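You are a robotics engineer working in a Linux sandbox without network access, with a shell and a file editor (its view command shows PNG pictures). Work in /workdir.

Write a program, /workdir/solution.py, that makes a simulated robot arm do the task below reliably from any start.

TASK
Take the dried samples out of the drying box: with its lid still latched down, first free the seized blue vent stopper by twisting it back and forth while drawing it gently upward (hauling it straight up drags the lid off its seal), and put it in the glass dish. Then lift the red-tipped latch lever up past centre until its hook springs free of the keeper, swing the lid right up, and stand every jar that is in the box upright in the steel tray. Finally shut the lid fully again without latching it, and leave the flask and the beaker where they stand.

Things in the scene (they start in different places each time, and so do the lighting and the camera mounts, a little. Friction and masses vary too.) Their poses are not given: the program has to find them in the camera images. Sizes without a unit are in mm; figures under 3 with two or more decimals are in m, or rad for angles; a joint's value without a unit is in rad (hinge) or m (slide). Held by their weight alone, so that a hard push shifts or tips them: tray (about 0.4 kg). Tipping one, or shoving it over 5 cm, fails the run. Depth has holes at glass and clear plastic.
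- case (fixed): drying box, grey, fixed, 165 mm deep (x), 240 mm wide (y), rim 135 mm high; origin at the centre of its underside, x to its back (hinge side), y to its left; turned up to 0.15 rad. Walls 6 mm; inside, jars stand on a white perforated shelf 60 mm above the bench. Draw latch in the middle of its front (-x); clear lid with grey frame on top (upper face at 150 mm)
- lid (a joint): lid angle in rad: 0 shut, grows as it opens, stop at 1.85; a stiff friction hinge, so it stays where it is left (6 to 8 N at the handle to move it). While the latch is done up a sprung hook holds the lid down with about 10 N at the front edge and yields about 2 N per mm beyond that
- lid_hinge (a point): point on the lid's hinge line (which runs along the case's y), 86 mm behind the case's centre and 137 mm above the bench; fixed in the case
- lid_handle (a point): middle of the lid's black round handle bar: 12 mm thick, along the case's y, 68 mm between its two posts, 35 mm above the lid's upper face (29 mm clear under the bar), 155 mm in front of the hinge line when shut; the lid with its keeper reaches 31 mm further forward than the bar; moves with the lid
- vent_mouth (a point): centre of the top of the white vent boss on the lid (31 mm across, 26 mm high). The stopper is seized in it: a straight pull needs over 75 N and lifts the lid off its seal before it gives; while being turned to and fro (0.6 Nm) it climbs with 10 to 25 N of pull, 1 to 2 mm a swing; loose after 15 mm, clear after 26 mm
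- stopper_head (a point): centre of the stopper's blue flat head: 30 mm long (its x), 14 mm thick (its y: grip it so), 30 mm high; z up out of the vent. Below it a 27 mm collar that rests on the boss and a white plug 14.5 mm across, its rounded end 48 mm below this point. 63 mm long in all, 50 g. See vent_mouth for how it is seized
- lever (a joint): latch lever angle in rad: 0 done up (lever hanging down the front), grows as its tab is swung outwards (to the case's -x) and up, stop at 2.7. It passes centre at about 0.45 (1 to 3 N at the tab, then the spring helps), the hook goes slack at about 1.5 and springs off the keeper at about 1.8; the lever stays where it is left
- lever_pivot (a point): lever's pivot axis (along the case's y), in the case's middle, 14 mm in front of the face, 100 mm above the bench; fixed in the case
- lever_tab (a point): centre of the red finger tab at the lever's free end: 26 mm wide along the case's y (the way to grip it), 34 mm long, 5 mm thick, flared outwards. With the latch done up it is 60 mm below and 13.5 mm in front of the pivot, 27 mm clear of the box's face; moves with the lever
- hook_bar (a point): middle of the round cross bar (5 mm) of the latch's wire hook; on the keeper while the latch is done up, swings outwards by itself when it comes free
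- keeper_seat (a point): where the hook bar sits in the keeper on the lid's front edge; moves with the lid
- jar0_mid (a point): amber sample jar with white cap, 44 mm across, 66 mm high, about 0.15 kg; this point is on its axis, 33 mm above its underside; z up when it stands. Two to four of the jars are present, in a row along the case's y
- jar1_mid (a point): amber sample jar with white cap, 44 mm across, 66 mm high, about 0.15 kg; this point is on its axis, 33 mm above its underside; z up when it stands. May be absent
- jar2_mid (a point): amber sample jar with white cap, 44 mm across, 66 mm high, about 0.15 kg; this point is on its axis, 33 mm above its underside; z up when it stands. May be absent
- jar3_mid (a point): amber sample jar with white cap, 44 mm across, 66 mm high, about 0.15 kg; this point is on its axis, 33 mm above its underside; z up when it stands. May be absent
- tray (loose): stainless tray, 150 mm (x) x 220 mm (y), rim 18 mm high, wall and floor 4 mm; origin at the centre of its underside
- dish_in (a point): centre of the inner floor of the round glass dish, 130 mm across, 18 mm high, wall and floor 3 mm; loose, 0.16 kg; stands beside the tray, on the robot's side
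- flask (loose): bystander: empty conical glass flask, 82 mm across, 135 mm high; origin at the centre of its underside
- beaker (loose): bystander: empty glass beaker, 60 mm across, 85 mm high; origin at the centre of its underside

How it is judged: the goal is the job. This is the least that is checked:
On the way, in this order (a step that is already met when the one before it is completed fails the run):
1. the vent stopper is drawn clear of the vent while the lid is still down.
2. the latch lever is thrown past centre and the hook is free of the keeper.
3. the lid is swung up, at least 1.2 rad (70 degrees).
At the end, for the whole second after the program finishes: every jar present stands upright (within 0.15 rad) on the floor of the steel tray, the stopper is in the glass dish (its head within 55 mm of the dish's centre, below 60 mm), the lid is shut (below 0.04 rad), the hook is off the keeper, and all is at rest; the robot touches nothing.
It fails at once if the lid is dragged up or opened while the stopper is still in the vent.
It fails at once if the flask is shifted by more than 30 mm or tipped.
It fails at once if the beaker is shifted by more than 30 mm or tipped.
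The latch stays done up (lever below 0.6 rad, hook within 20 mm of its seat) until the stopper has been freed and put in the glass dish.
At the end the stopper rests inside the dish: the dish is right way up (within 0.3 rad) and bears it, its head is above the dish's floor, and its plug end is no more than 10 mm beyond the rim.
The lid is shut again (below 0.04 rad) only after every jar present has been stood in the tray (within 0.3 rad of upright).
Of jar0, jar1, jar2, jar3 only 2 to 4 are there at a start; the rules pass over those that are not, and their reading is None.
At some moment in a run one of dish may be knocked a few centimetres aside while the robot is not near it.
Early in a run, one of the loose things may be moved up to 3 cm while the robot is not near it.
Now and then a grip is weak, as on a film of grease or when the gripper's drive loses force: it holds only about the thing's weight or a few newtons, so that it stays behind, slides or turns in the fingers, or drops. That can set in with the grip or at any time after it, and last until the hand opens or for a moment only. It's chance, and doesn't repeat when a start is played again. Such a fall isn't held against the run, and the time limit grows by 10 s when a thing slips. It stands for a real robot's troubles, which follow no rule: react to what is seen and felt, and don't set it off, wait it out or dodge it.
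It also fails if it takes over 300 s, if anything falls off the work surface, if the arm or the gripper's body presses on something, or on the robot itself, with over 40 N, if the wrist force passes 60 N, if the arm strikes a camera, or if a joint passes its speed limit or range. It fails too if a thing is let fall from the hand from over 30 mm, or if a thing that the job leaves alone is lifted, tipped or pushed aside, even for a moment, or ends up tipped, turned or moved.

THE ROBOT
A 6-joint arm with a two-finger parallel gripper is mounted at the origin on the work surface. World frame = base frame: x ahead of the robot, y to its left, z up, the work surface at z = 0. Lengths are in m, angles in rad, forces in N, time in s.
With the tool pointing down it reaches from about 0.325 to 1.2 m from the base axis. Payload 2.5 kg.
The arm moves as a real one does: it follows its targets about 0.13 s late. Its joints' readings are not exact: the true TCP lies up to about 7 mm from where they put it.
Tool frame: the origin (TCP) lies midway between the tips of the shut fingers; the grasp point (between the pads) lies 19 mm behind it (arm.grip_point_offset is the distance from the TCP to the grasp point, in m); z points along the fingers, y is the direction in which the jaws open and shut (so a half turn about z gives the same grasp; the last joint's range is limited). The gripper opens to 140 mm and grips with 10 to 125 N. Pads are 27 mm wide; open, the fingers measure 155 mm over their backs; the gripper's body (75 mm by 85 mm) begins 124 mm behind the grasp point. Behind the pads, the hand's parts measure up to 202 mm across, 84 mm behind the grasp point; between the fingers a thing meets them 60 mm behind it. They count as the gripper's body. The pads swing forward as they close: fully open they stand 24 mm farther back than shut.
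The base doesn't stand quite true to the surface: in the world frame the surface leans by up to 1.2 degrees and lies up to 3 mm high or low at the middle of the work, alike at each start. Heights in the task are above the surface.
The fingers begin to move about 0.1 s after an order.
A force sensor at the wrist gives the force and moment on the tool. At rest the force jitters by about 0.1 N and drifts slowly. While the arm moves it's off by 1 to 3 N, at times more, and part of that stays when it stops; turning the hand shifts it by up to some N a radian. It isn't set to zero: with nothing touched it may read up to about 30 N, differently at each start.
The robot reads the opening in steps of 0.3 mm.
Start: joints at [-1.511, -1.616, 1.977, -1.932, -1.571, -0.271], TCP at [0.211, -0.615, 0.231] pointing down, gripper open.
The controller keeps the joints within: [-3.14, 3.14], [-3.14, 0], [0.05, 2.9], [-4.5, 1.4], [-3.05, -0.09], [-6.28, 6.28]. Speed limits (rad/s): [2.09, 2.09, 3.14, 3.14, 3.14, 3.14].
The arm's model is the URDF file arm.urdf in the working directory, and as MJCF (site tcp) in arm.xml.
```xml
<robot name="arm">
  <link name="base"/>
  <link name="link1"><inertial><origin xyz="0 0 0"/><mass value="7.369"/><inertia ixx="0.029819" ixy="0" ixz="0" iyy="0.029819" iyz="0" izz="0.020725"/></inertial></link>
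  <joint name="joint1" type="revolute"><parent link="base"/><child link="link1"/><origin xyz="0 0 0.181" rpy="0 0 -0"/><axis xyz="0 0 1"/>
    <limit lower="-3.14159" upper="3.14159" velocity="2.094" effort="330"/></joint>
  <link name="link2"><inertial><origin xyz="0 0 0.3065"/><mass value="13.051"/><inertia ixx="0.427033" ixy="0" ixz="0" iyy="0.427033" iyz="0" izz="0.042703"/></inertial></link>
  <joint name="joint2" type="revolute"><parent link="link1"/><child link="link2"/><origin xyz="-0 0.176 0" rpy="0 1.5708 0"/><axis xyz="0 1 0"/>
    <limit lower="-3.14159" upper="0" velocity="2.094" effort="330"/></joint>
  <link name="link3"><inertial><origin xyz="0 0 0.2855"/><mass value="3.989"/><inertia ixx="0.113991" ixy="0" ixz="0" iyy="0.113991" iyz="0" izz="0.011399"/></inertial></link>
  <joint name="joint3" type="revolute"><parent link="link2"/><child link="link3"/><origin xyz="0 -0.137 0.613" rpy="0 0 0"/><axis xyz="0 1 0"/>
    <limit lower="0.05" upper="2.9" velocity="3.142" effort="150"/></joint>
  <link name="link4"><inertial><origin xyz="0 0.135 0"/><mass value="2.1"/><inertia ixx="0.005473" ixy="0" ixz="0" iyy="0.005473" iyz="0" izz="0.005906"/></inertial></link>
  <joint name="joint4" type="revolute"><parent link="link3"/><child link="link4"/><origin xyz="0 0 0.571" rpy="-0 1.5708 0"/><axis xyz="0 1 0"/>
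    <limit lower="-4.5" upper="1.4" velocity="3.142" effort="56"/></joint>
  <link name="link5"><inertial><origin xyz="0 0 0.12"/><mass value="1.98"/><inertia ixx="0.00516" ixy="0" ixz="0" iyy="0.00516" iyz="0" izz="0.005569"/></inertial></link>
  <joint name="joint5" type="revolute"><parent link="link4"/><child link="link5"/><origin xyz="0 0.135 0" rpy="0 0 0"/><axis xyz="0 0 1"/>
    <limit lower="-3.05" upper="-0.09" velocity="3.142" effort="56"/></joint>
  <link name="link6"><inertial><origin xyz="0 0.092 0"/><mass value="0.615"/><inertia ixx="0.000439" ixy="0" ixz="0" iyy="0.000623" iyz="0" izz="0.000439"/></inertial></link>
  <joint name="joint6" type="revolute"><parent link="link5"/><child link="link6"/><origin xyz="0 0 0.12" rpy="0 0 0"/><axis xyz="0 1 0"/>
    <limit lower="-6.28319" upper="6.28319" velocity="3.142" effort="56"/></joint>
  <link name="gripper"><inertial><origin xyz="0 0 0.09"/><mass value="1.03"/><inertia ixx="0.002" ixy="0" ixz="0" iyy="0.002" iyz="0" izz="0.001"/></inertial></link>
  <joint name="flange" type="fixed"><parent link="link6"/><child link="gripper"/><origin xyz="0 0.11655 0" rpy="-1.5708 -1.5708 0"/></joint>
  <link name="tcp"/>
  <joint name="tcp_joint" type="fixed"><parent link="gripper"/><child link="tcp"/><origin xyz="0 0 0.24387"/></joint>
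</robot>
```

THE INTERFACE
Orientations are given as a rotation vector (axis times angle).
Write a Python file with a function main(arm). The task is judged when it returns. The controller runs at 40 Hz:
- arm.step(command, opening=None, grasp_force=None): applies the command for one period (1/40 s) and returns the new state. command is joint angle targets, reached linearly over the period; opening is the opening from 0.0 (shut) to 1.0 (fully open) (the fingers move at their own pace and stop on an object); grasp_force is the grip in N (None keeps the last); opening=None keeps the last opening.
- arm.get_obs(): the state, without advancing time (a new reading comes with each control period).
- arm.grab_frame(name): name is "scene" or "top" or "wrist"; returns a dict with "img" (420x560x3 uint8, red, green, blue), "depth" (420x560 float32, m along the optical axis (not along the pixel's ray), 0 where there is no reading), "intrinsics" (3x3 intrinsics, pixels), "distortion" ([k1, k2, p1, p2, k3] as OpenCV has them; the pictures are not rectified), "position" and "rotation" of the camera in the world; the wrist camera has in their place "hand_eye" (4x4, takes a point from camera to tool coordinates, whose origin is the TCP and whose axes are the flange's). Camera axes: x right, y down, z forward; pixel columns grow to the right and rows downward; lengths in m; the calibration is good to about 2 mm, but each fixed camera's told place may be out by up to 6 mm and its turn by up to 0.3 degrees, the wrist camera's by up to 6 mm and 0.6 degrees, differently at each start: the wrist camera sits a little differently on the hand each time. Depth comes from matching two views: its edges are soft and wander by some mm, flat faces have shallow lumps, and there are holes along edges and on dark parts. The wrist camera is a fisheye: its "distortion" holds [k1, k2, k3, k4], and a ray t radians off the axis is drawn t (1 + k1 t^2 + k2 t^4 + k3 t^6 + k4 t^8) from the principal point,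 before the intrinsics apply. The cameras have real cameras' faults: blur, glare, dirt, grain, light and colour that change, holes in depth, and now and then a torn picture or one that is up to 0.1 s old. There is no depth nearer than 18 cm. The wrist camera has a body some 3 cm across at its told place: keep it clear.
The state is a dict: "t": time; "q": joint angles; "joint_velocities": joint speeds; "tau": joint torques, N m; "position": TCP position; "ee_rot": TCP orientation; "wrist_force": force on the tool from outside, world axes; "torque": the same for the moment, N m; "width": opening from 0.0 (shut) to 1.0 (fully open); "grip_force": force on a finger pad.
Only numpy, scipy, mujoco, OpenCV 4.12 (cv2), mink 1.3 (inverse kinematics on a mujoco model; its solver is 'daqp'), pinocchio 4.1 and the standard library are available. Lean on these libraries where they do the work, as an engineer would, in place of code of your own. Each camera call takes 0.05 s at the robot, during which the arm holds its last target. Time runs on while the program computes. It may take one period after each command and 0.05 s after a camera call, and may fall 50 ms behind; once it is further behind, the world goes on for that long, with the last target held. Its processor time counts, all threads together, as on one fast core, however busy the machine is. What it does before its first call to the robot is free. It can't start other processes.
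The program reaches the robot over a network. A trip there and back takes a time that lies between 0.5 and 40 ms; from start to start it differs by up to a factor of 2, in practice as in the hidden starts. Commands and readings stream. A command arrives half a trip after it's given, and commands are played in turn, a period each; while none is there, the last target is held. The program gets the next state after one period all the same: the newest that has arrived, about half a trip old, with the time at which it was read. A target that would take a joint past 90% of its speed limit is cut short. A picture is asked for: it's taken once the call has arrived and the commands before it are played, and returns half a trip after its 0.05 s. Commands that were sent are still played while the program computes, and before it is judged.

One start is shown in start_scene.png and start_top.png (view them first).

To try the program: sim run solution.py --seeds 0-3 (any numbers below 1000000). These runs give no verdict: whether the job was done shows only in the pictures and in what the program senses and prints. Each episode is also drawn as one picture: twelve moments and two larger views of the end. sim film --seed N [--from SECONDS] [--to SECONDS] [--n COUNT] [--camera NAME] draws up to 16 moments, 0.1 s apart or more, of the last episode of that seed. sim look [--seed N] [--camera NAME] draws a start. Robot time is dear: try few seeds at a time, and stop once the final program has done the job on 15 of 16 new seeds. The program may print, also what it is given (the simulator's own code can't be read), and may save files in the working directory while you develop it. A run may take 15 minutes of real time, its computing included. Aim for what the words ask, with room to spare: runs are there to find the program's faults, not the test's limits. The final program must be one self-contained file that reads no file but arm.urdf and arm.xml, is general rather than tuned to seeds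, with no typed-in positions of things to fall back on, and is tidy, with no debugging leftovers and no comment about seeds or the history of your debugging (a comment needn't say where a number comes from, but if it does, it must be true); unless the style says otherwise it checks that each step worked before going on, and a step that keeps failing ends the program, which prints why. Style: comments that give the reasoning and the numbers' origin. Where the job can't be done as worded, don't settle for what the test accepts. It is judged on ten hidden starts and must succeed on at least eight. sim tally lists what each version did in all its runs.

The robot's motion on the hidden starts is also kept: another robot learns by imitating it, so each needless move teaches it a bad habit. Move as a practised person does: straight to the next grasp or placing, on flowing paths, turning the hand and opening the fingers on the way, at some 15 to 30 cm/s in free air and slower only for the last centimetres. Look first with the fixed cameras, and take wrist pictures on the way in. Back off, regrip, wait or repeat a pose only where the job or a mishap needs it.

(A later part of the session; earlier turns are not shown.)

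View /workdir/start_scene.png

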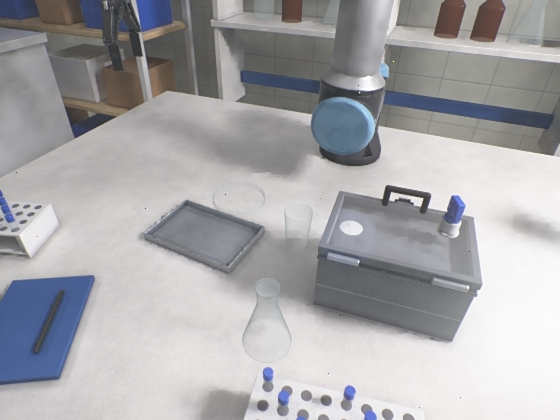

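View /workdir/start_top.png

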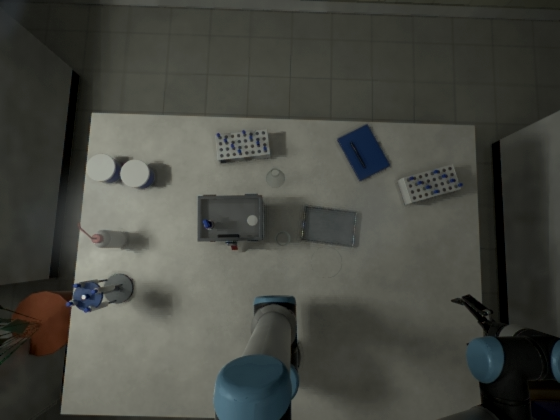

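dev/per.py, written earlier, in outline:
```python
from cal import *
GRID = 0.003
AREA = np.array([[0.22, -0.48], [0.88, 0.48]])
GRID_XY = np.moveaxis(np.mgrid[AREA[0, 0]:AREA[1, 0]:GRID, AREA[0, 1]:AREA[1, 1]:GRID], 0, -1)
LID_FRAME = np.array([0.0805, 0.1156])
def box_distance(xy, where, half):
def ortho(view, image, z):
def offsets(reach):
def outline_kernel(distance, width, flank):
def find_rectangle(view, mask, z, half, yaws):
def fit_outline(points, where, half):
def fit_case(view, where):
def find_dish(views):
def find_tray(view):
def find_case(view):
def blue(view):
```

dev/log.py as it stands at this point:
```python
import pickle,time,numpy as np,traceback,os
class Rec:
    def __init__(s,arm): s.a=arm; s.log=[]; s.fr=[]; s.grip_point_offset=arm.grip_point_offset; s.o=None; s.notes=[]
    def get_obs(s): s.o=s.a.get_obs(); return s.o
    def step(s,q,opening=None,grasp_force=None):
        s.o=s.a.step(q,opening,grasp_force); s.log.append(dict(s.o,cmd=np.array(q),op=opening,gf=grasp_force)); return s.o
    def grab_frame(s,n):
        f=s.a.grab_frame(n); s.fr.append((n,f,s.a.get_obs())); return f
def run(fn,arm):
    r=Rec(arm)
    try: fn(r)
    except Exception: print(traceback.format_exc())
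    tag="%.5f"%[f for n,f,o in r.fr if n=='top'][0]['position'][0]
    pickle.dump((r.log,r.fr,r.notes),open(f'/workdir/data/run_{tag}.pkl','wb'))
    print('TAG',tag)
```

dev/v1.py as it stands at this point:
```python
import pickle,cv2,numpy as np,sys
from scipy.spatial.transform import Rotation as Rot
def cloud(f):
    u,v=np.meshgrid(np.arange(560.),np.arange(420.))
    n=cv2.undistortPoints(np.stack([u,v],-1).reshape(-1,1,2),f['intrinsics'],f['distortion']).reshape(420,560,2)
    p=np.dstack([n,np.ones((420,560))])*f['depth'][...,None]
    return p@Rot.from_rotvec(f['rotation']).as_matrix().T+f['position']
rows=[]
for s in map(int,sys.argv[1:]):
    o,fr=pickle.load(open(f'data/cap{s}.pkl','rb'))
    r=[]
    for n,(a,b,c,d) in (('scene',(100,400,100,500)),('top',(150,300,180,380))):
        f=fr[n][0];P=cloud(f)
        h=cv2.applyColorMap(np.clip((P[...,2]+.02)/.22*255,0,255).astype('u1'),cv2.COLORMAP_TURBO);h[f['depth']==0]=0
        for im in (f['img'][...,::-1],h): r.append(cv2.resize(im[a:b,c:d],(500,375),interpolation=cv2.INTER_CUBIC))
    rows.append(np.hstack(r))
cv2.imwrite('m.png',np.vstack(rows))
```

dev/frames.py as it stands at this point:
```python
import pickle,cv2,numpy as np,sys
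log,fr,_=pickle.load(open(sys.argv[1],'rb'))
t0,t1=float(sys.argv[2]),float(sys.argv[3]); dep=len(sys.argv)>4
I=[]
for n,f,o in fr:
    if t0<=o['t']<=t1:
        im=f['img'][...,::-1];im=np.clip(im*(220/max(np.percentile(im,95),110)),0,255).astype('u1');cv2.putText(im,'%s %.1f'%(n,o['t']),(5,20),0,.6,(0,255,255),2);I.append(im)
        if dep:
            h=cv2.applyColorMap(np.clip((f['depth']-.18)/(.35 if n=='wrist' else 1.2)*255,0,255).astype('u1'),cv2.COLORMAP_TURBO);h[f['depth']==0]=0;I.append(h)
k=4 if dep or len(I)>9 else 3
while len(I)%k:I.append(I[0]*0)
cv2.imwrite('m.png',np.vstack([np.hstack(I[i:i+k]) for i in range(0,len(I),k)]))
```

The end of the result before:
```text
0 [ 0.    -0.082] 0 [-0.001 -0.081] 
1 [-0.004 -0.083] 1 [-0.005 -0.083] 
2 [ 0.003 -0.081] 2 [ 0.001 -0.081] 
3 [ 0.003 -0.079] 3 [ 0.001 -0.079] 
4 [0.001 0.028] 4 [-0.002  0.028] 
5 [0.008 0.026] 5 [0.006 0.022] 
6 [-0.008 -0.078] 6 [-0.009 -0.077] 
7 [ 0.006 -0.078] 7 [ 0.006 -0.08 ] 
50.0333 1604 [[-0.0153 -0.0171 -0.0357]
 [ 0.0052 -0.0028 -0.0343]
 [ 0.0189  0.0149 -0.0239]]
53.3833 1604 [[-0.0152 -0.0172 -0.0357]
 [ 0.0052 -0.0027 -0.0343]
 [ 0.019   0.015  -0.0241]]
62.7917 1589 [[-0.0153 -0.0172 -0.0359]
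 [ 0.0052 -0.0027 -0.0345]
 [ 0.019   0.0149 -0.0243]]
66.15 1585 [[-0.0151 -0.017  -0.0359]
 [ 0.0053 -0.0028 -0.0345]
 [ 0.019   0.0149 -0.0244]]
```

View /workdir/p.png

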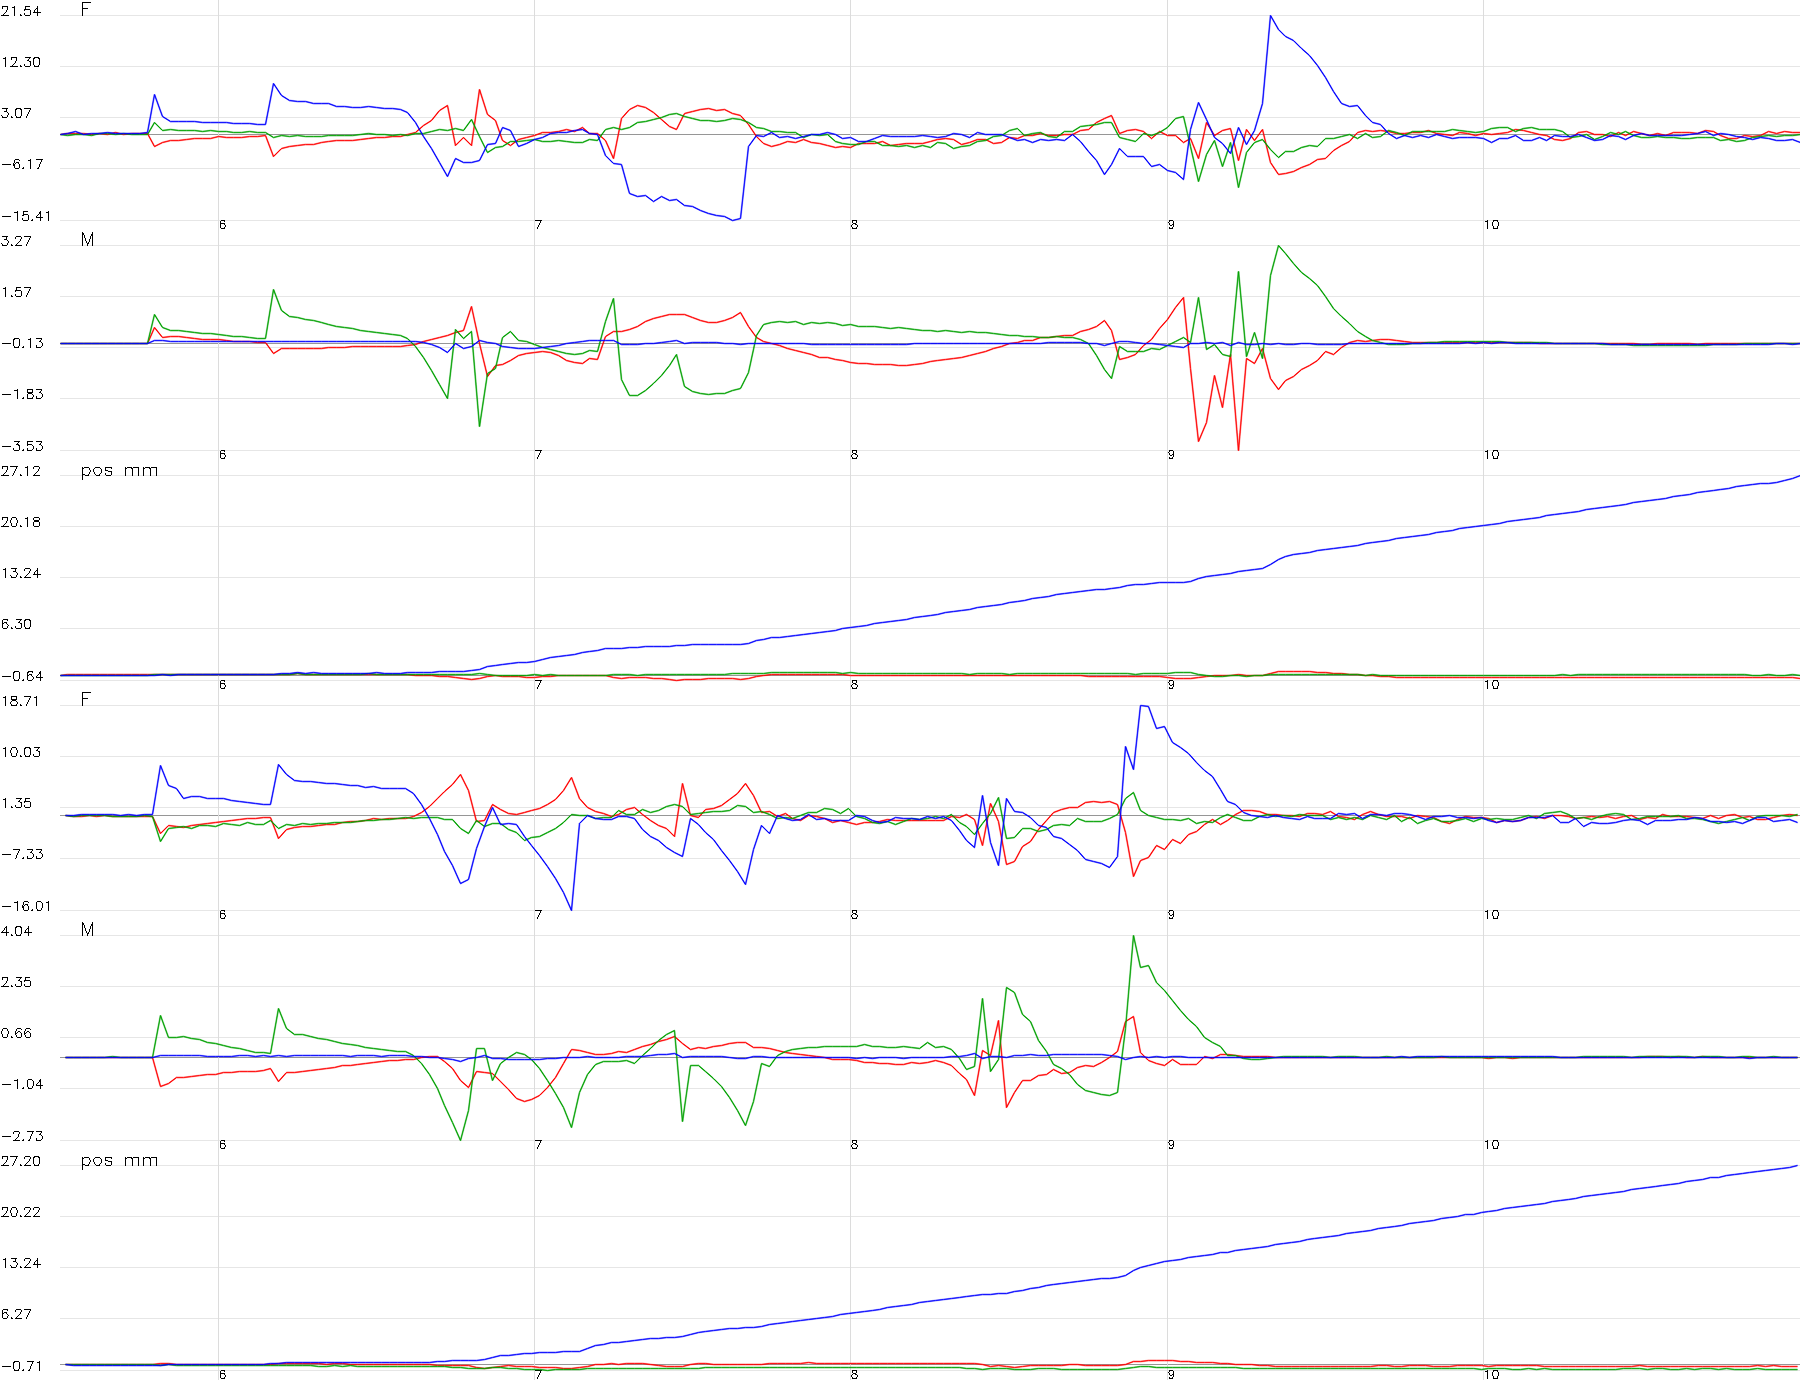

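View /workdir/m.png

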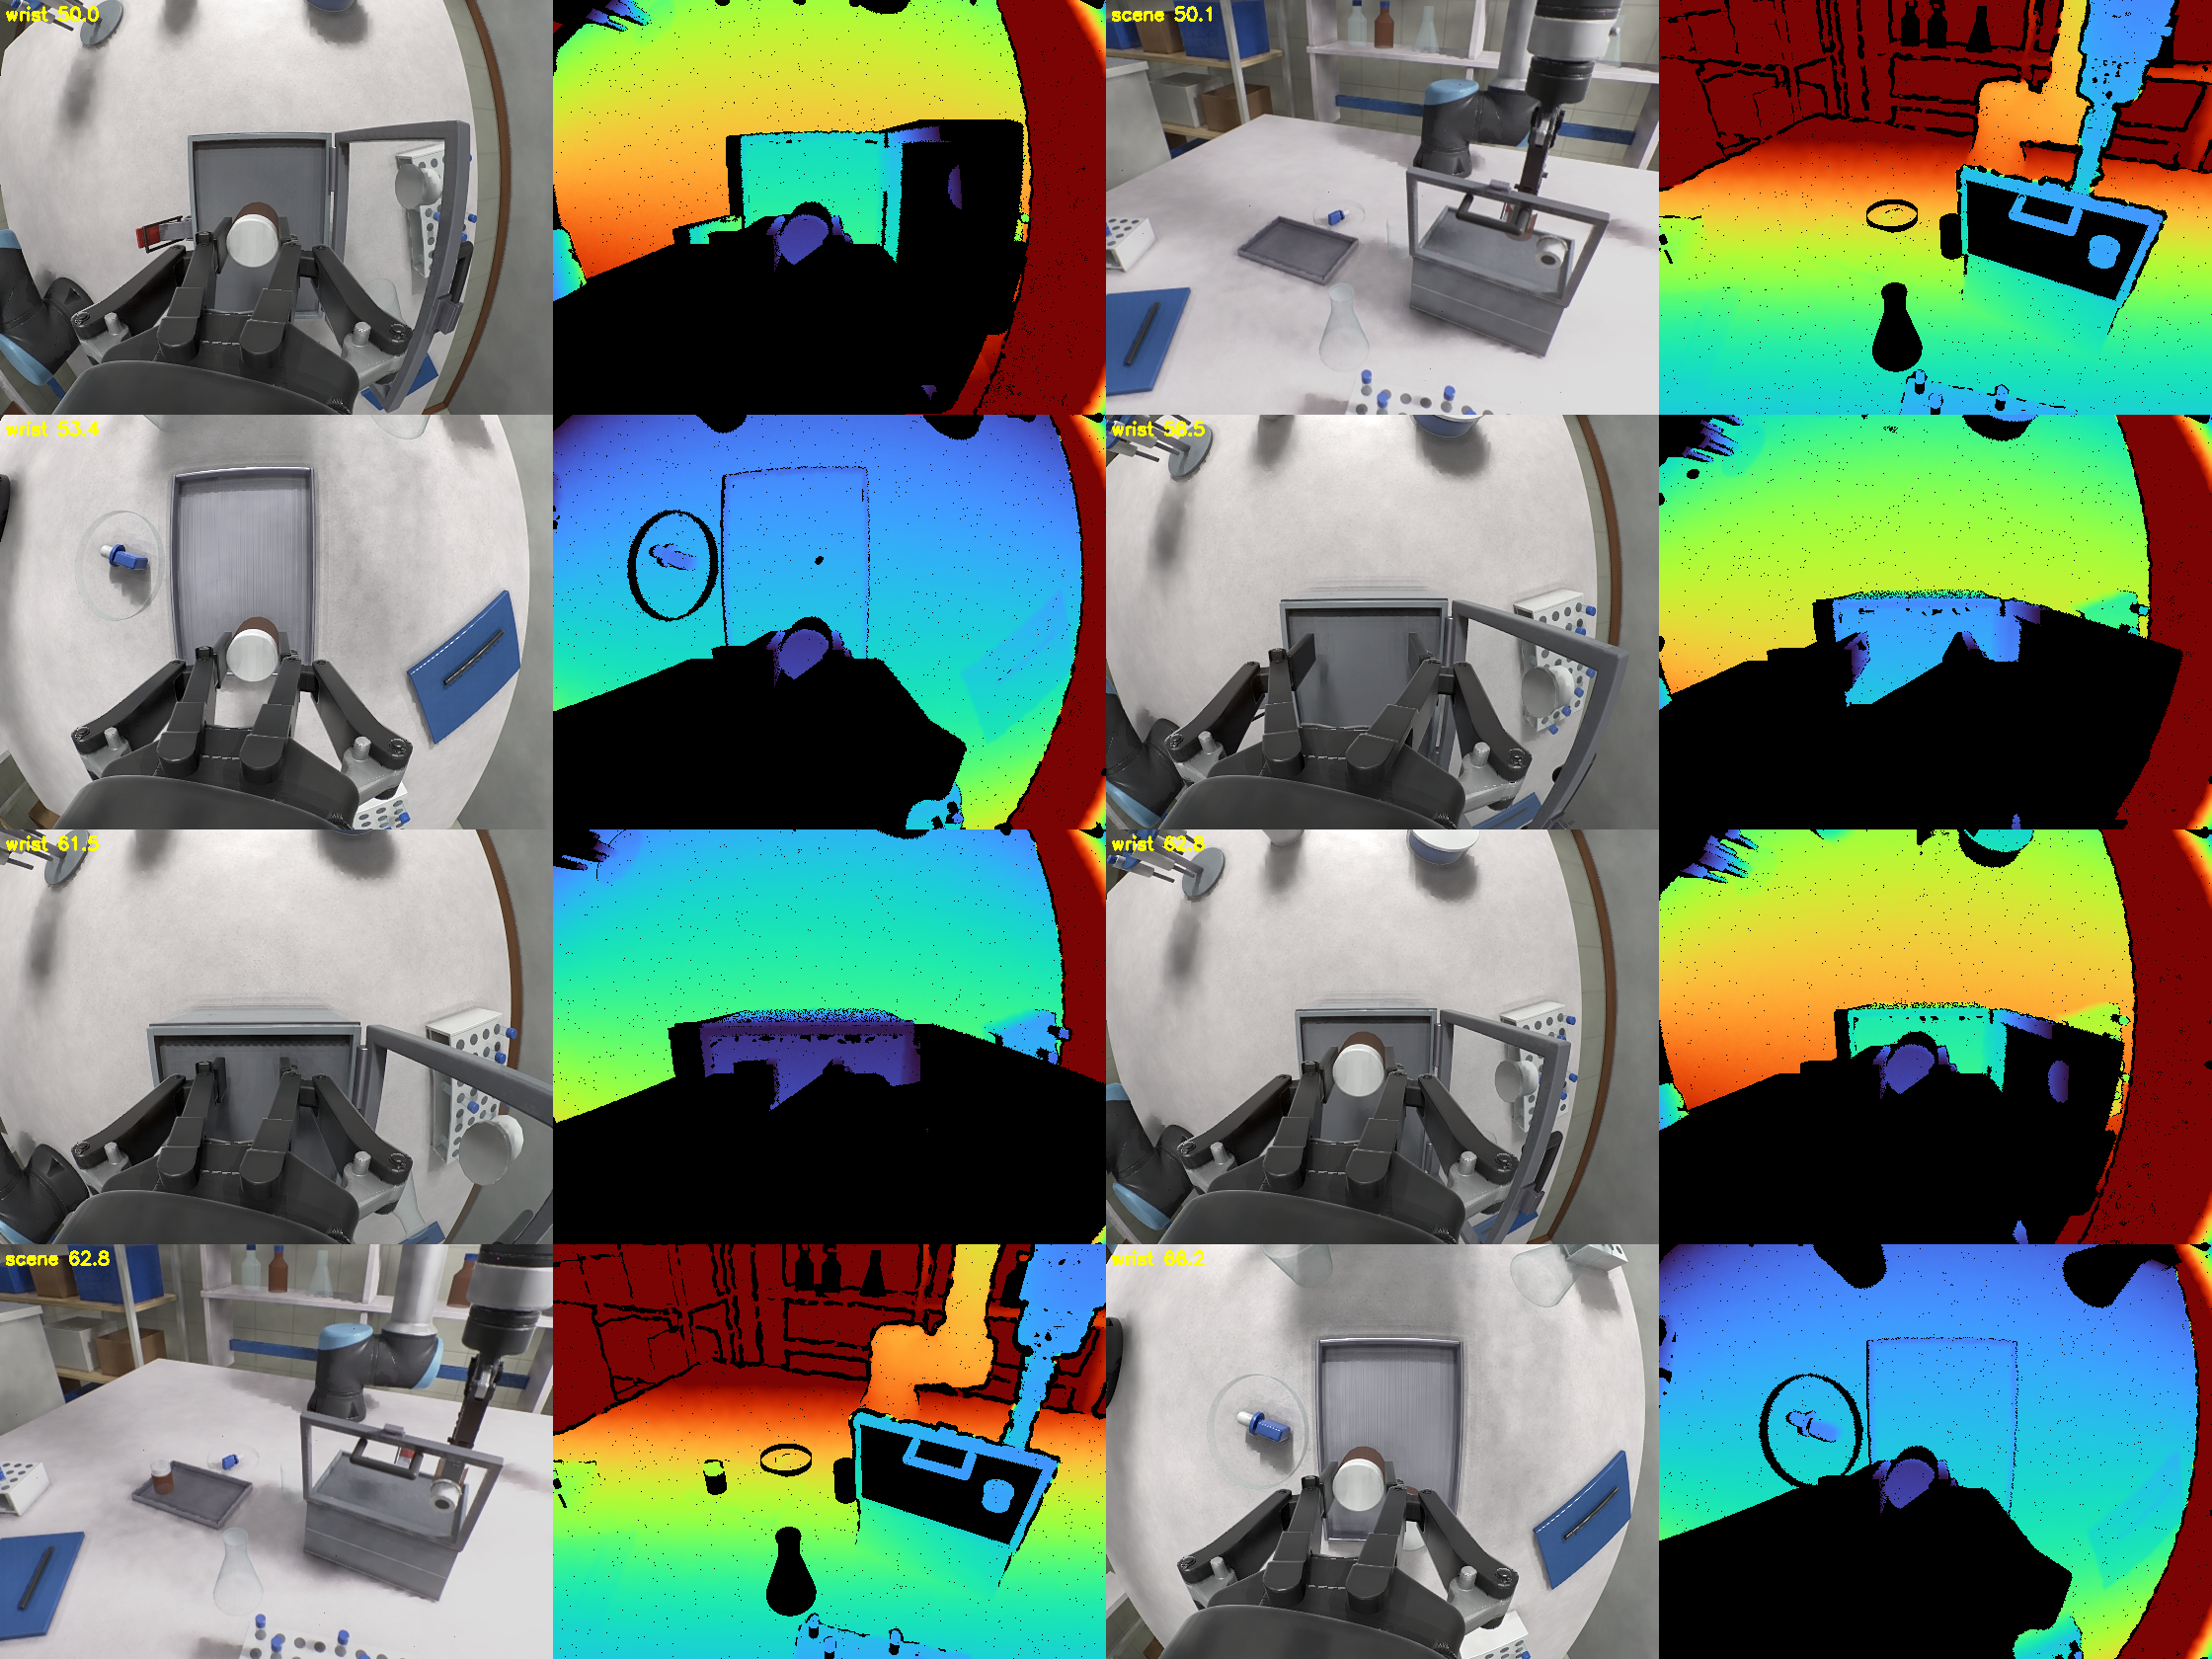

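```bash
cd /workdir; cat > dev/v7.py <<'E'
from per import *
import pickle
np.set_printoptions(precision=4,suppress=True)
for fn,x0 in(('data/ex2_0.pkl',[0.5426,0.1929,-0.1433,-.0053]),('data/ex2_1.pkl',[0.5365,-0.2023,0.1344,.0068]),('data/ex3_4.pkl',[0.5496,0.203,-0.1255,-.0014])):
    log,fr,_=pickle.load(open(fn,'rb'));print(fn)
    c1,T=fixed(fr[0][1],0);c2,S=fixed(fr[1][1],0);B=plane_frame((c1+c2)/2);L=Lens(fr[2][1]);he,_=calibrate_wrist(fr[2][1],L,.0128)
    w=fit_case(S,np.array(x0[:3]))[0];sh=transform(np.eye(3),np.r_[np.array(x0[:2])-w[:2],x0[3]]);cam=sh@S.camera
    Ci=np.linalg.inv(transform(rot_z(x0[2]),[*x0[:2],x0[3]]))
    tr=find_tray(S)[1]+np.r_[sh[:2,3],0];print('tray',tr)
    for n,f,o in fr[3:]:
        if n=='top':continue
        v=View(f,L,np.linalg.inv(B)@transform(Rotation.from_rotvec(o['ee_rot']).as_matrix(),o['position'])@he) if n=='wrist' else View(f,S.lens,cam)
        P=apply(Ci,v.points);r,g,b=cv2.split(v.img.astype('f4'))
        q=P[v.valid&(r>1.6*g+5)&(r>1.5*b+5)]-[-.0965,0,.1];q=q[(abs(q[:,1])<.02)&(abs(np.hypot(q[:,0],q[:,2])-.062)<.025)]
        lev=np.median(np.arctan2(-q[:,0],-q[:,2]))-np.arctan2(13.5,60) if len(q) else 0
        p=P[v.valid]-[.086,0,.137];rr=np.hypot(p[:,0],p[:,2]);k=(abs(abs(p[:,1])-.1156)<.008)&(rr>.06)&(rr<.165)
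        a=np.arctan2(p[k,2],-p[k,0])-np.arcsin(.013/rr[k]);a=a[(a>-.05)&(a<2)]
        hh=np.convolve(np.histogram(a,np.arange(-.055,2,.01))[0],[1,2,3,2,1],'same');m=-.05+.01*hh.argmax()
        z=v.points[...,2]-x0[3];rim=v.points[v.valid&(z>.009)&(z<.024)];nn=(abs(box_distance(rim,tr,TRAY_HALF-.002))<.01).sum()
        print(n,round(o['t'],1),'lever',len(q),round(float(lev),2),'lid',len(a),round(m,2),np.median(a[abs(a-m)<.03]).round(3) if len(a) else 0,'tray',nn, fit_outline(rim,tr,TRAY_HALF-.002)-tr if nn>400 else '')
        if n=='wrist' and abs(o['t']-53.4)<.1: print('amber',v.img[208,255],'cap',v.img[240,255])
E
python dev/v7.py 2>&1 | grep -v Warn
```

```text
data/ex2_0.pkl
tray [ 0.543  -0.1802  0.043 ]
wrist 4.2 lever 0 0.0 lid 807 0.0 0.002 tray 570 [ 0.0035  0.0009 -0.0065]
wrist 14.0 lever 0 0.0 lid 0 -0.05 0 tray 2661 [ 0.0063 -0.0046  0.0006]
wrist 18.6 lever 405 -0.0 lid 1442 0.0 0.002 tray 792 [ 0.0055 -0.0008  0.0081]
scene 18.6 lever 0 0.0 lid 280 -0.02 -0.019 tray 1003 [-0.0002  0.0001 -0.0028]
wrist 23.4 lever 90 2.1 lid 1790 0.0 0.004 tray 875 [ 0.0047 -0.0011 -0.0006]
wrist 24.0 lever 399 2.08 lid 1789 0.0 0.002 tray 825 [ 0.005  -0.001   0.0022]
wrist 26.0 lever 299 2.08 lid 654 0.0 -0.001 tray 0 
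scene 26.1 lever 27 2.19 lid 305 -0.02 -0.017 tray 999 [ 0.0003  0.0001 -0.0032]
wrist 31.4 lever 122 2.04 lid 340 1.77 1.771 tray 0 
wrist 34.0 lever 353 2.04 lid 1084 1.65 1.653 tray 0 
scene 34.1 lever 0 0.0 lid 864 1.76 1.759 tray 1005 [ 0.0001 -0.0006 -0.0109]
wrist 34.9 lever 487 2.03 lid 280 1.61 1.611 tray 0 
data/ex2_1.pkl
tray [ 0.5374  0.2174 -0.0206]
wrist 2.9 lever 0 0.0 lid 970 0.02 0.017 tray 732 [ 0.0047  0.0011 -0.0061]
wrist 12.3 lever 0 0.0 lid 0 -0.05 0 tray 2491 [0.0045 0.0028 0.0044]
wrist 17.4 lever 21 -0.06 lid 1400 0.0 0.003 tray 558 [ 0.0042  0.     -0.012 ]
scene 17.4 lever 0 0.0 lid 154 -0.01 -0.011 tray 1493 [-0.0005  0.0001  0.0006]
wrist 22.2 lever 301 2.1 lid 1737 0.01 0.01 tray 597 [ 0.0049  0.0002 -0.0028]
wrist 22.8 lever 508 2.11 lid 1720 0.01 0.009 tray 567 [ 0.0047  0.0004 -0.007 ]
wrist 24.9 lever 214 2.12 lid 730 0.03 0.027 tray 0 
scene 24.9 lever 0 0.0 lid 172 -0.01 -0.01 tray 1484 [-0.0004 -0.0003  0.0039]
wrist 30.2 lever 0 0.0 lid 232 1.78 1.777 tray 0 
wrist 32.9 lever 354 2.07 lid 238 1.58 1.578 tray 0 
scene 32.9 lever 0 0.0 lid 624 1.75 1.748 tray 1491 [-0.0002 -0.0002  0.0049]
wrist 33.8 lever 391 2.06 lid 0 -0.05 0 tray 0 
data/ex3_4.pkl
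tray [ 0.5402 -0.2029 -0.0621]
wrist 4.2 lever 0 0.0 lid 833 0.0 -0.004 tray 581 [ 0.0027 -0.0021 -0.0115]
wrist 14.1 lever 0 0.0 lid 0 -0.05 0 tray 2535 [ 0.0037 -0.0017  0.0018]
wrist 18.9 lever 400 0.0 lid 1385 0.0 0.002 tray 957 [ 0.0049 -0.0018 -0.0033]
scene 18.9 lever 0 0.0 lid 243 -0.02 -0.016 tray 1015 [-0.0006  0.0006 -0.0032]
wrist 23.7 lever 399 2.05 lid 1651 0.0 0.002 tray 984 [ 0.0045 -0.0021  0.0012]
wrist 24.3 lever 456 2.08 lid 1689 0.0 0.001 tray 989 [ 0.0042 -0.0024 -0.0051]
wrist 26.3 lever 325 2.07 lid 692 0.0 -0.004 tray 0 
scene 26.4 lever 49 2.2 lid 253 -0.02 -0.019 tray 1067 [-0.0003 -0.0001 -0.0019]
wrist 31.7 lever 149 2.01 lid 300 1.75 1.753 tray 0 
wrist 34.3 lever 365 2.01 lid 1113 1.66 1.66 tray 0 
scene 34.4 lever 0 0.0 lid 905 1.76 1.76 tray 1041 [-0.0001 -0.0005  0.0025]
wrist 35.3 lever 521 2.01 lid 92 1.7 1.702 tray 0 
wrist 38.3 lever 205 1.94 lid 0 -0.05 0 tray 0 
wrist 40.5 lever 521 2.01 lid 0 -0.05 0 tray 0 
wrist 43.5 lever 566 1.99 lid 0 -0.05 0 tray 0 
wrist 45.7 lever 45 2.08 lid 12 1.63 1.63 tray 0 
wrist 48.7 lever 203 2.03 lid 0 -0.05 0 tray 0 
wrist 50.0 lever 284 2.05 lid 500 1.62 1.618 tray 0 
scene 50.1 lever 0 0.0 lid 914 1.76 1.761 tray 1013 [-0.0003  0.0002 -0.0015]
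wrist 53.4 lever 0 0.0 lid 0 -0.05 0 tray 2455 [ 0.0045 -0.0033 -0.0033]
amber [82 65 59] cap [154 156 155]
wrist 58.5 lever 0 0.0 lid 133 1.69 1.69 tray 0 
wrist 61.5 lever 0 0.0 lid 0 -0.05 0 tray 0 
wrist 62.8 lever 0 0.0 lid 754 1.63 1.63 tray 0 
scene 62.8 lever 0 0.0 lid 946 1.76 1.764 tray 986 [-0.0005  0.0005 -0.0014]
wrist 66.2 lever 0 0.0 lid 0 -0.05 0 tray 2240 [ 0.0042 -0.0034 -0.002 ]
wrist 69.2 lever 234 2.03 lid 263 1.6 1.599 tray 201 
scene 69.3 lever 0 0.0 lid 922 1.76 1.76 tray 830 [-0.0003 -0.0003 -0.0009]
wrist 72.0 lever 141 1.99 lid 185 1.75 1.753 tray 0 
wrist 78.5 lever 305 2.07 lid 608 0.0 0.004 tray 0 
scene 78.5 lever 35 2.15 lid 271 -0.01 -0.012 tray 919 [-0.0003  0.0003 -0.0022]
```

```bash
cd /workdir; cat > solution.py <<'E'
"""Empty the drying box: stopper into the dish, latch off, lid up, jars into the tray, lid shut.

All positions are in the bench frame: the world frame levelled so that the bench is z = 0.
The fixed cameras give the layout and check each step; the wrist camera, calibrated on the
fingertips, ties that layout to the hand. Sizes are the task's unless marked as measured.
"""
from collections import deque
from functools import cached_property
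from itertools import product

import cv2
import mink
import mujoco
import numpy as np
from scipy.optimize import least_squares
from scipy.spatial.transform import Rotation

cv2.setNumThreads(1)

DT = 1 / 40
UP = np.array([0.0, 0.0, 1.0])
TRIES = 5

# Hand speeds: free air, the approach to a thing, the last centimetres, feeling for a floor.
FAST, NEAR, SLOW, CREEP = 0.28, 0.16, 0.07, 0.015
STROKE = 0.140
LIGHT_GRIP = 20     # ample for 0.15 kg, yet a held thing slides before the wrist feels 60 N

CASE_HALF = np.array([0.0825, 0.120])
RIM_Z, LID_Z, SHELF_Z = 0.135, 0.150, 0.060
LID_FRAME = np.array([0.0805, 0.1156])      # centre line of the lid's grey frame, measured
HINGE = np.array([0.086, 0.0, 0.137])
HINGE_TO_BAR = np.array([-0.155, 0.0, 0.048])
BAR_RADIUS = 0.006
LID_OPEN = 1.80                             # just short of the stop at 1.85
PIVOT = np.array([-0.0965, 0.0, 0.100])
PIVOT_TO_TAB = np.array([-0.0135, 0.0, -0.060])
LEVER_UP = 2.2                              # well past 1.8, where the hook springs off
VENT_Z = LID_Z + 0.026
JAR_RADIUS, JAR_HEIGHT = 0.022, 0.066
JAR_PITCH = 0.0535                          # spacing of the row in the box, measured
TRAY_RIM = np.array([0.073, 0.108])         # centre line of the tray's wall
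TRAY_FLOOR, DISH_FLOOR = 0.004, 0.003

# Walls of the glassware as (height, radius); the flask's taper is read off the pictures.
DISH_WALL = [(0.009, 0.0635)]
BEAKER_WALL = [(0.020, 0.028), (0.070, 0.029)]
FLASK_WALL = [(0.010, 0.039), (0.060, 0.026), (0.120, 0.013)]

# The stretch of bench ahead of the robot that is searched, and the cell size of its maps.
AREA = np.array([[0.22, -0.48], [0.88, 0.48]])
CELL = 0.003


class Failure(Exception):
    """The job cannot go on; the text says why."""


class Mishap(Exception):
    """One try at a step went wrong; it is worth looking again and repeating it."""


class Slip(Mishap):
    """The fingers lost what they held."""


# ---------------------------------------------------------------------------- geometry

def transform(rotation=np.eye(3), position=(0, 0, 0)):
    t = np.eye(4)
    t[:3, :3], t[:3, 3] = rotation, position
    return t


def apply(t, points):
    return np.asarray(points) @ t[:3, :3].T + t[:3, 3]


def turn(rotvec):
    return Rotation.from_rotvec(rotvec).as_matrix()


def unit(v):
    return v / np.linalg.norm(v)


def heading(angle):
    return np.array([np.cos(angle), np.sin(angle), 0.0])


def nearest_angle(angle, reference, period):
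    return reference + (angle - reference + period / 2) % period - period / 2


def smoothstep(u):
    u = np.clip(u, 0, 1)
    return u * u * (3 - 2 * u)


def box_distance(points, where, half):
    """Signed distance in plan from a rectangle at where = (x, y, yaw)."""
    c, s = np.cos(where[2]), np.sin(where[2])
    dx, dy = points[..., 0] - where[0], points[..., 1] - where[1]
    return np.maximum(np.abs(c * dx + s * dy) - half[0], np.abs(c * dy - s * dx) - half[1])


def plan_distance(points, centre):
    return np.hypot(points[..., 0] - centre[0], points[..., 1] - centre[1])


def in_area(points):
    return np.all((points[..., :2] > AREA[0]) & (points[..., :2] < AREA[1]), axis=-1)


def pose(position, yaw, lean=(0.0, 0.0)):
    """A hand pose as six numbers that blend well: TCP, yaw (the camera's side) and lean,
    the horizontal direction in which the wrist is tipped over times the angle."""
    return np.r_[position, yaw, lean[0], lean[1]]


def pose_matrix(p):
    return transform(turn([-p[5], p[4], 0]) @ turn(p[3] * UP) @ np.diag([1.0, -1, -1]), p[:3])


def matrix_pose(t, near_yaw):
    back = -t[:3, 2]
    lean = back[:2] / np.sinc(np.arccos(np.clip(back[2], -1, 1)) / np.pi)
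    x = turn([lean[1], -lean[0], 0]) @ t[:3, 0]
    return pose(t[:3, 3], nearest_angle(np.arctan2(x[1], x[0]), near_yaw, 2 * np.pi), lean)


def shifted(p, offset):
    return np.r_[p[:3] + offset, p[3:]]


def at_height(p, z):
    return np.r_[p[:2], z, p[3:]]


def backed(p, distance):
    """The pose drawn back along the fingers."""
    return shifted(p, -distance * pose_matrix(p)[:3, 2])


# ---------------------------------------------------------------------------- cameras

def sample(image, uv):
    uv = np.asarray(uv, np.float32)
    values = cv2.remap(image.astype(np.float32, copy=False), uv.reshape(-1, uv.shape[-2], 2),
                       None, cv2.INTER_LINEAR)
    return values.reshape(uv.shape[:-1])


class Lens:
    """Pixel rays and projection of a pinhole or fisheye camera."""

    def __init__(self, frame):
        self.k, self.dist = frame["intrinsics"], np.asarray(frame["distortion"], float)
        self.fisheye = "hand_eye" in frame
        h, w = frame["depth"].shape
        # Rays vary slowly, so every fourth pixel is undistorted and the rest interpolated.
        u, v = np.meshgrid(np.arange(-2.5, w + 4, 4), np.arange(-2.5, h + 4, 4))
        undistort = cv2.fisheye.undistortPoints if self.fisheye else cv2.undistortPoints
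        xy = undistort(np.dstack([u, v]).reshape(-1, 1, 2), self.k, self.dist)
        xy = cv2.resize(xy.reshape(*u.shape, 2).astype(np.float32), None, fx=4, fy=4)
        self.rays = np.dstack([xy[4:h + 4, 4:w + 4], np.ones((h, w), np.float32)])

    def project(self, points):
        """OpenCV's lens models, without the Jacobians that make its own calls slow."""
        x, y, z = np.moveaxis(points, -1, 0)
        if self.fisheye:
            r = np.hypot(x, y) + 1e-12
            t = np.arctan2(r, z)
            s = t * np.polyval(np.r_[self.dist[::-1], 1], t * t) / r
            x, y = x * s, y * s
        else:
            k1, k2, p1, p2, k3 = self.dist
            x, y = np.clip(x / z, -1.2, 1.2), np.clip(y / z, -1.2, 1.2)
            r2 = x * x + y * y
            s = 1 + r2 * (k1 + r2 * (k2 + r2 * k3))
            x, y = (x * s + 2 * p1 * x * y + p2 * (r2 + 2 * x * x),
                    y * s + 2 * p2 * x * y + p1 * (r2 + 2 * y * y))
        return np.stack([self.k[0, 0] * x + self.k[0, 2], self.k[1, 1] * y + self.k[1, 2]], -1)


class View:
    """One picture with the pose of its camera."""

    def __init__(self, frame, lens, camera):
        self.frame, self.lens, self.camera = frame, lens, camera
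        self.eye = camera[:3, 3]
        self.valid = frame["depth"] > 0

    @cached_property
    def points(self):
        return cv2.transform(self.lens.rays * self.frame["depth"][..., None], self.camera[:3])

    @cached_property
    def rgb(self):
        """Colour planes scaled so that the bench, which fills most of the picture, is 1."""
        img = self.frame["img"]
        bench = np.percentile(img[::8, ::8].reshape(-1, 3), 70, axis=0) + 1
        return [plane / np.float32(level) for plane, level in zip(cv2.split(img), bench)]

    @cached_property
    def blue(self):
        r, g, b = self.rgb
        return (b > 1.45 * r + 0.02) & (b > 1.3 * g + 0.02)

    @cached_property
    def red(self):
        r, g, b = self.rgb
        return (r > 1.5 * g + 0.02) & (r > 1.5 * b + 0.02)

    @cached_property
    def amber(self):
        """Jar glass: brown, and like all glass without depth."""
        r, g, b = (cv2.blur(plane, (3, 3)) for plane in self.rgb)
        return ~self.valid & (r > 1.15 * g) & (r > 1.25 * b) & (r > 0.12) & (g < 0.7)

    def between(self, low, high):
        z = self.points[..., 2]
        return self.valid & (z > low) & (z < high)

    def project(self, points):
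        return self.lens.project((points - self.eye) @ self.camera[:3, :3])

    def on_plane(self, mask, z):
        """Where the rays of the marked pixels meet a level plane."""
        rays = self.lens.rays[mask] @ self.camera[:3, :3].T
        return self.eye + rays * ((z - self.eye[2]) / np.minimum(rays[:, 2:], -1e-3))

    def plan(self, image, cells, z):
        """The image seen as a map of a level plane."""
        return sample(image, self.project(np.dstack([cells, np.full(cells.shape[:2], z)])))

    def pixel_area(self, point):
        return (np.linalg.norm(point - self.eye) / self.lens.k[0, 0]) ** 2


def fit_bench(view):
    """The bench's frame in the view's coordinates, from a plane fit that sheds outliers."""
    p = view.points[::3, ::3][view.valid[::3, ::3]]
    p = p[in_area(p)]
    a, c = np.c_[p[:, :2], np.ones(len(p))], np.zeros(3)
    for band in (0.025, 0.012, 0.006, 0.004):
        on = np.abs(a @ c - p[:, 2]) < band
        c = np.linalg.lstsq(a[on], p[on, 2], rcond=None)[0]
    return c


def bench_frame(plane):
    return transform(turn([plane[1], -plane[0], 0]), plane[2] * UP)


def calibrate_wrist(frame, lens):
    """Correct the told hand-eye pose by fitting the open pads' outline to the picture.

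    The pads are at about the range of the things grasped, so what is left of the mount's
    error (up to 6 mm and 0.6 degrees) hardly matters there. None if the fit is poor.
    """
    grey = cv2.cvtColor(frame["img"], cv2.COLOR_RGB2GRAY).astype(np.float32)
    grey = cv2.GaussianBlur(grey, (0, 0), 0.7)
    to_camera = np.linalg.inv(frame["hand_eye"])
    points, normals = [], []
    for side in (-1, 1):
        # Tip corners of a pad's face: 24 mm back when open, 25.6 mm apart as measured.
        near, far = (np.array([x, side * STROKE / 2, -0.024]) for x in (0.0128, -0.0128))
        middle = lens.project(apply(to_camera, (near + far) / 2 - 0.01 * UP))
        outward = np.array([0, side, 0])
        for a, b in ((near, far), (far, far - 0.025 * UP),
                     (near + 0.0015 * outward, near + 0.005 * outward)):
            edge = apply(to_camera, np.linspace(a, b, 10)[1:-1])
            uv = lens.project(edge)
            normal = unit((uv[-1] - uv[0])[::-1] * [1, -1])
            points.append(edge)
            normals.append(np.tile(normal * np.sign(normal @ (uv[0] - middle)), (len(edge), 1)))
    points, normals = np.vstack(points), np.vstack(normals)

    def contrast(uv):
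        return sample(grey, uv + normals) - sample(grey, uv - normals)

    uv = lens.project(points)
    shifts = np.mgrid[-12:13, -12:13].reshape(2, -1).T
    uv = uv + shifts[np.argmax(contrast(uv + shifts[:, None]).sum(1))]
    slide = np.linspace(-3.5, 3.5, 29)
    profile = contrast(uv + slide[:, None, None] * normals)
    weight = np.maximum(profile - 0.6 * profile.max(0), 0) + 1e-9
    uv += (slide @ weight / weight.sum(0))[:, None] * normals

    def error(x):   # x is in units of the mount's usual error, which also serves as a prior
        return transform(turn(0.004 * x[3:]), 0.003 * x[:3])

    def residual(x):
        return np.r_[np.sum((lens.project(apply(error(x), points)) - uv) * normals, 1), 0.7 * x]

    fit = least_squares(residual, np.zeros(6), loss="soft_l1", f_scale=0.7)
    if np.percentile(np.abs(fit.fun[:-6]), 80) > 0.8 or np.abs(fit.x).max() > 3:
        return None
    return frame["hand_eye"] @ np.linalg.inv(error(fit.x))


# ---------------------------------------------------------------------------- finding things

def map_cells(centre=None, reach=0.0):
    """Cell centres of a map of the whole area, or of a square about a point."""
    if centre is None:
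        return np.moveaxis(np.mgrid[AREA[0, 0]:AREA[1, 0]:CELL, AREA[0, 1]:AREA[1, 1]:CELL], 0, -1)
    n = int(reach / CELL)
    return np.moveaxis(np.mgrid[-n:n + 1, -n:n + 1], 0, -1) * CELL + centre[:2]


def contrast_filter(plan, on, off):
    """Mean of the map under one stencil less its mean under another, at every cell."""
    kernel = (on / on.sum() - off / off.sum()).astype(np.float32)
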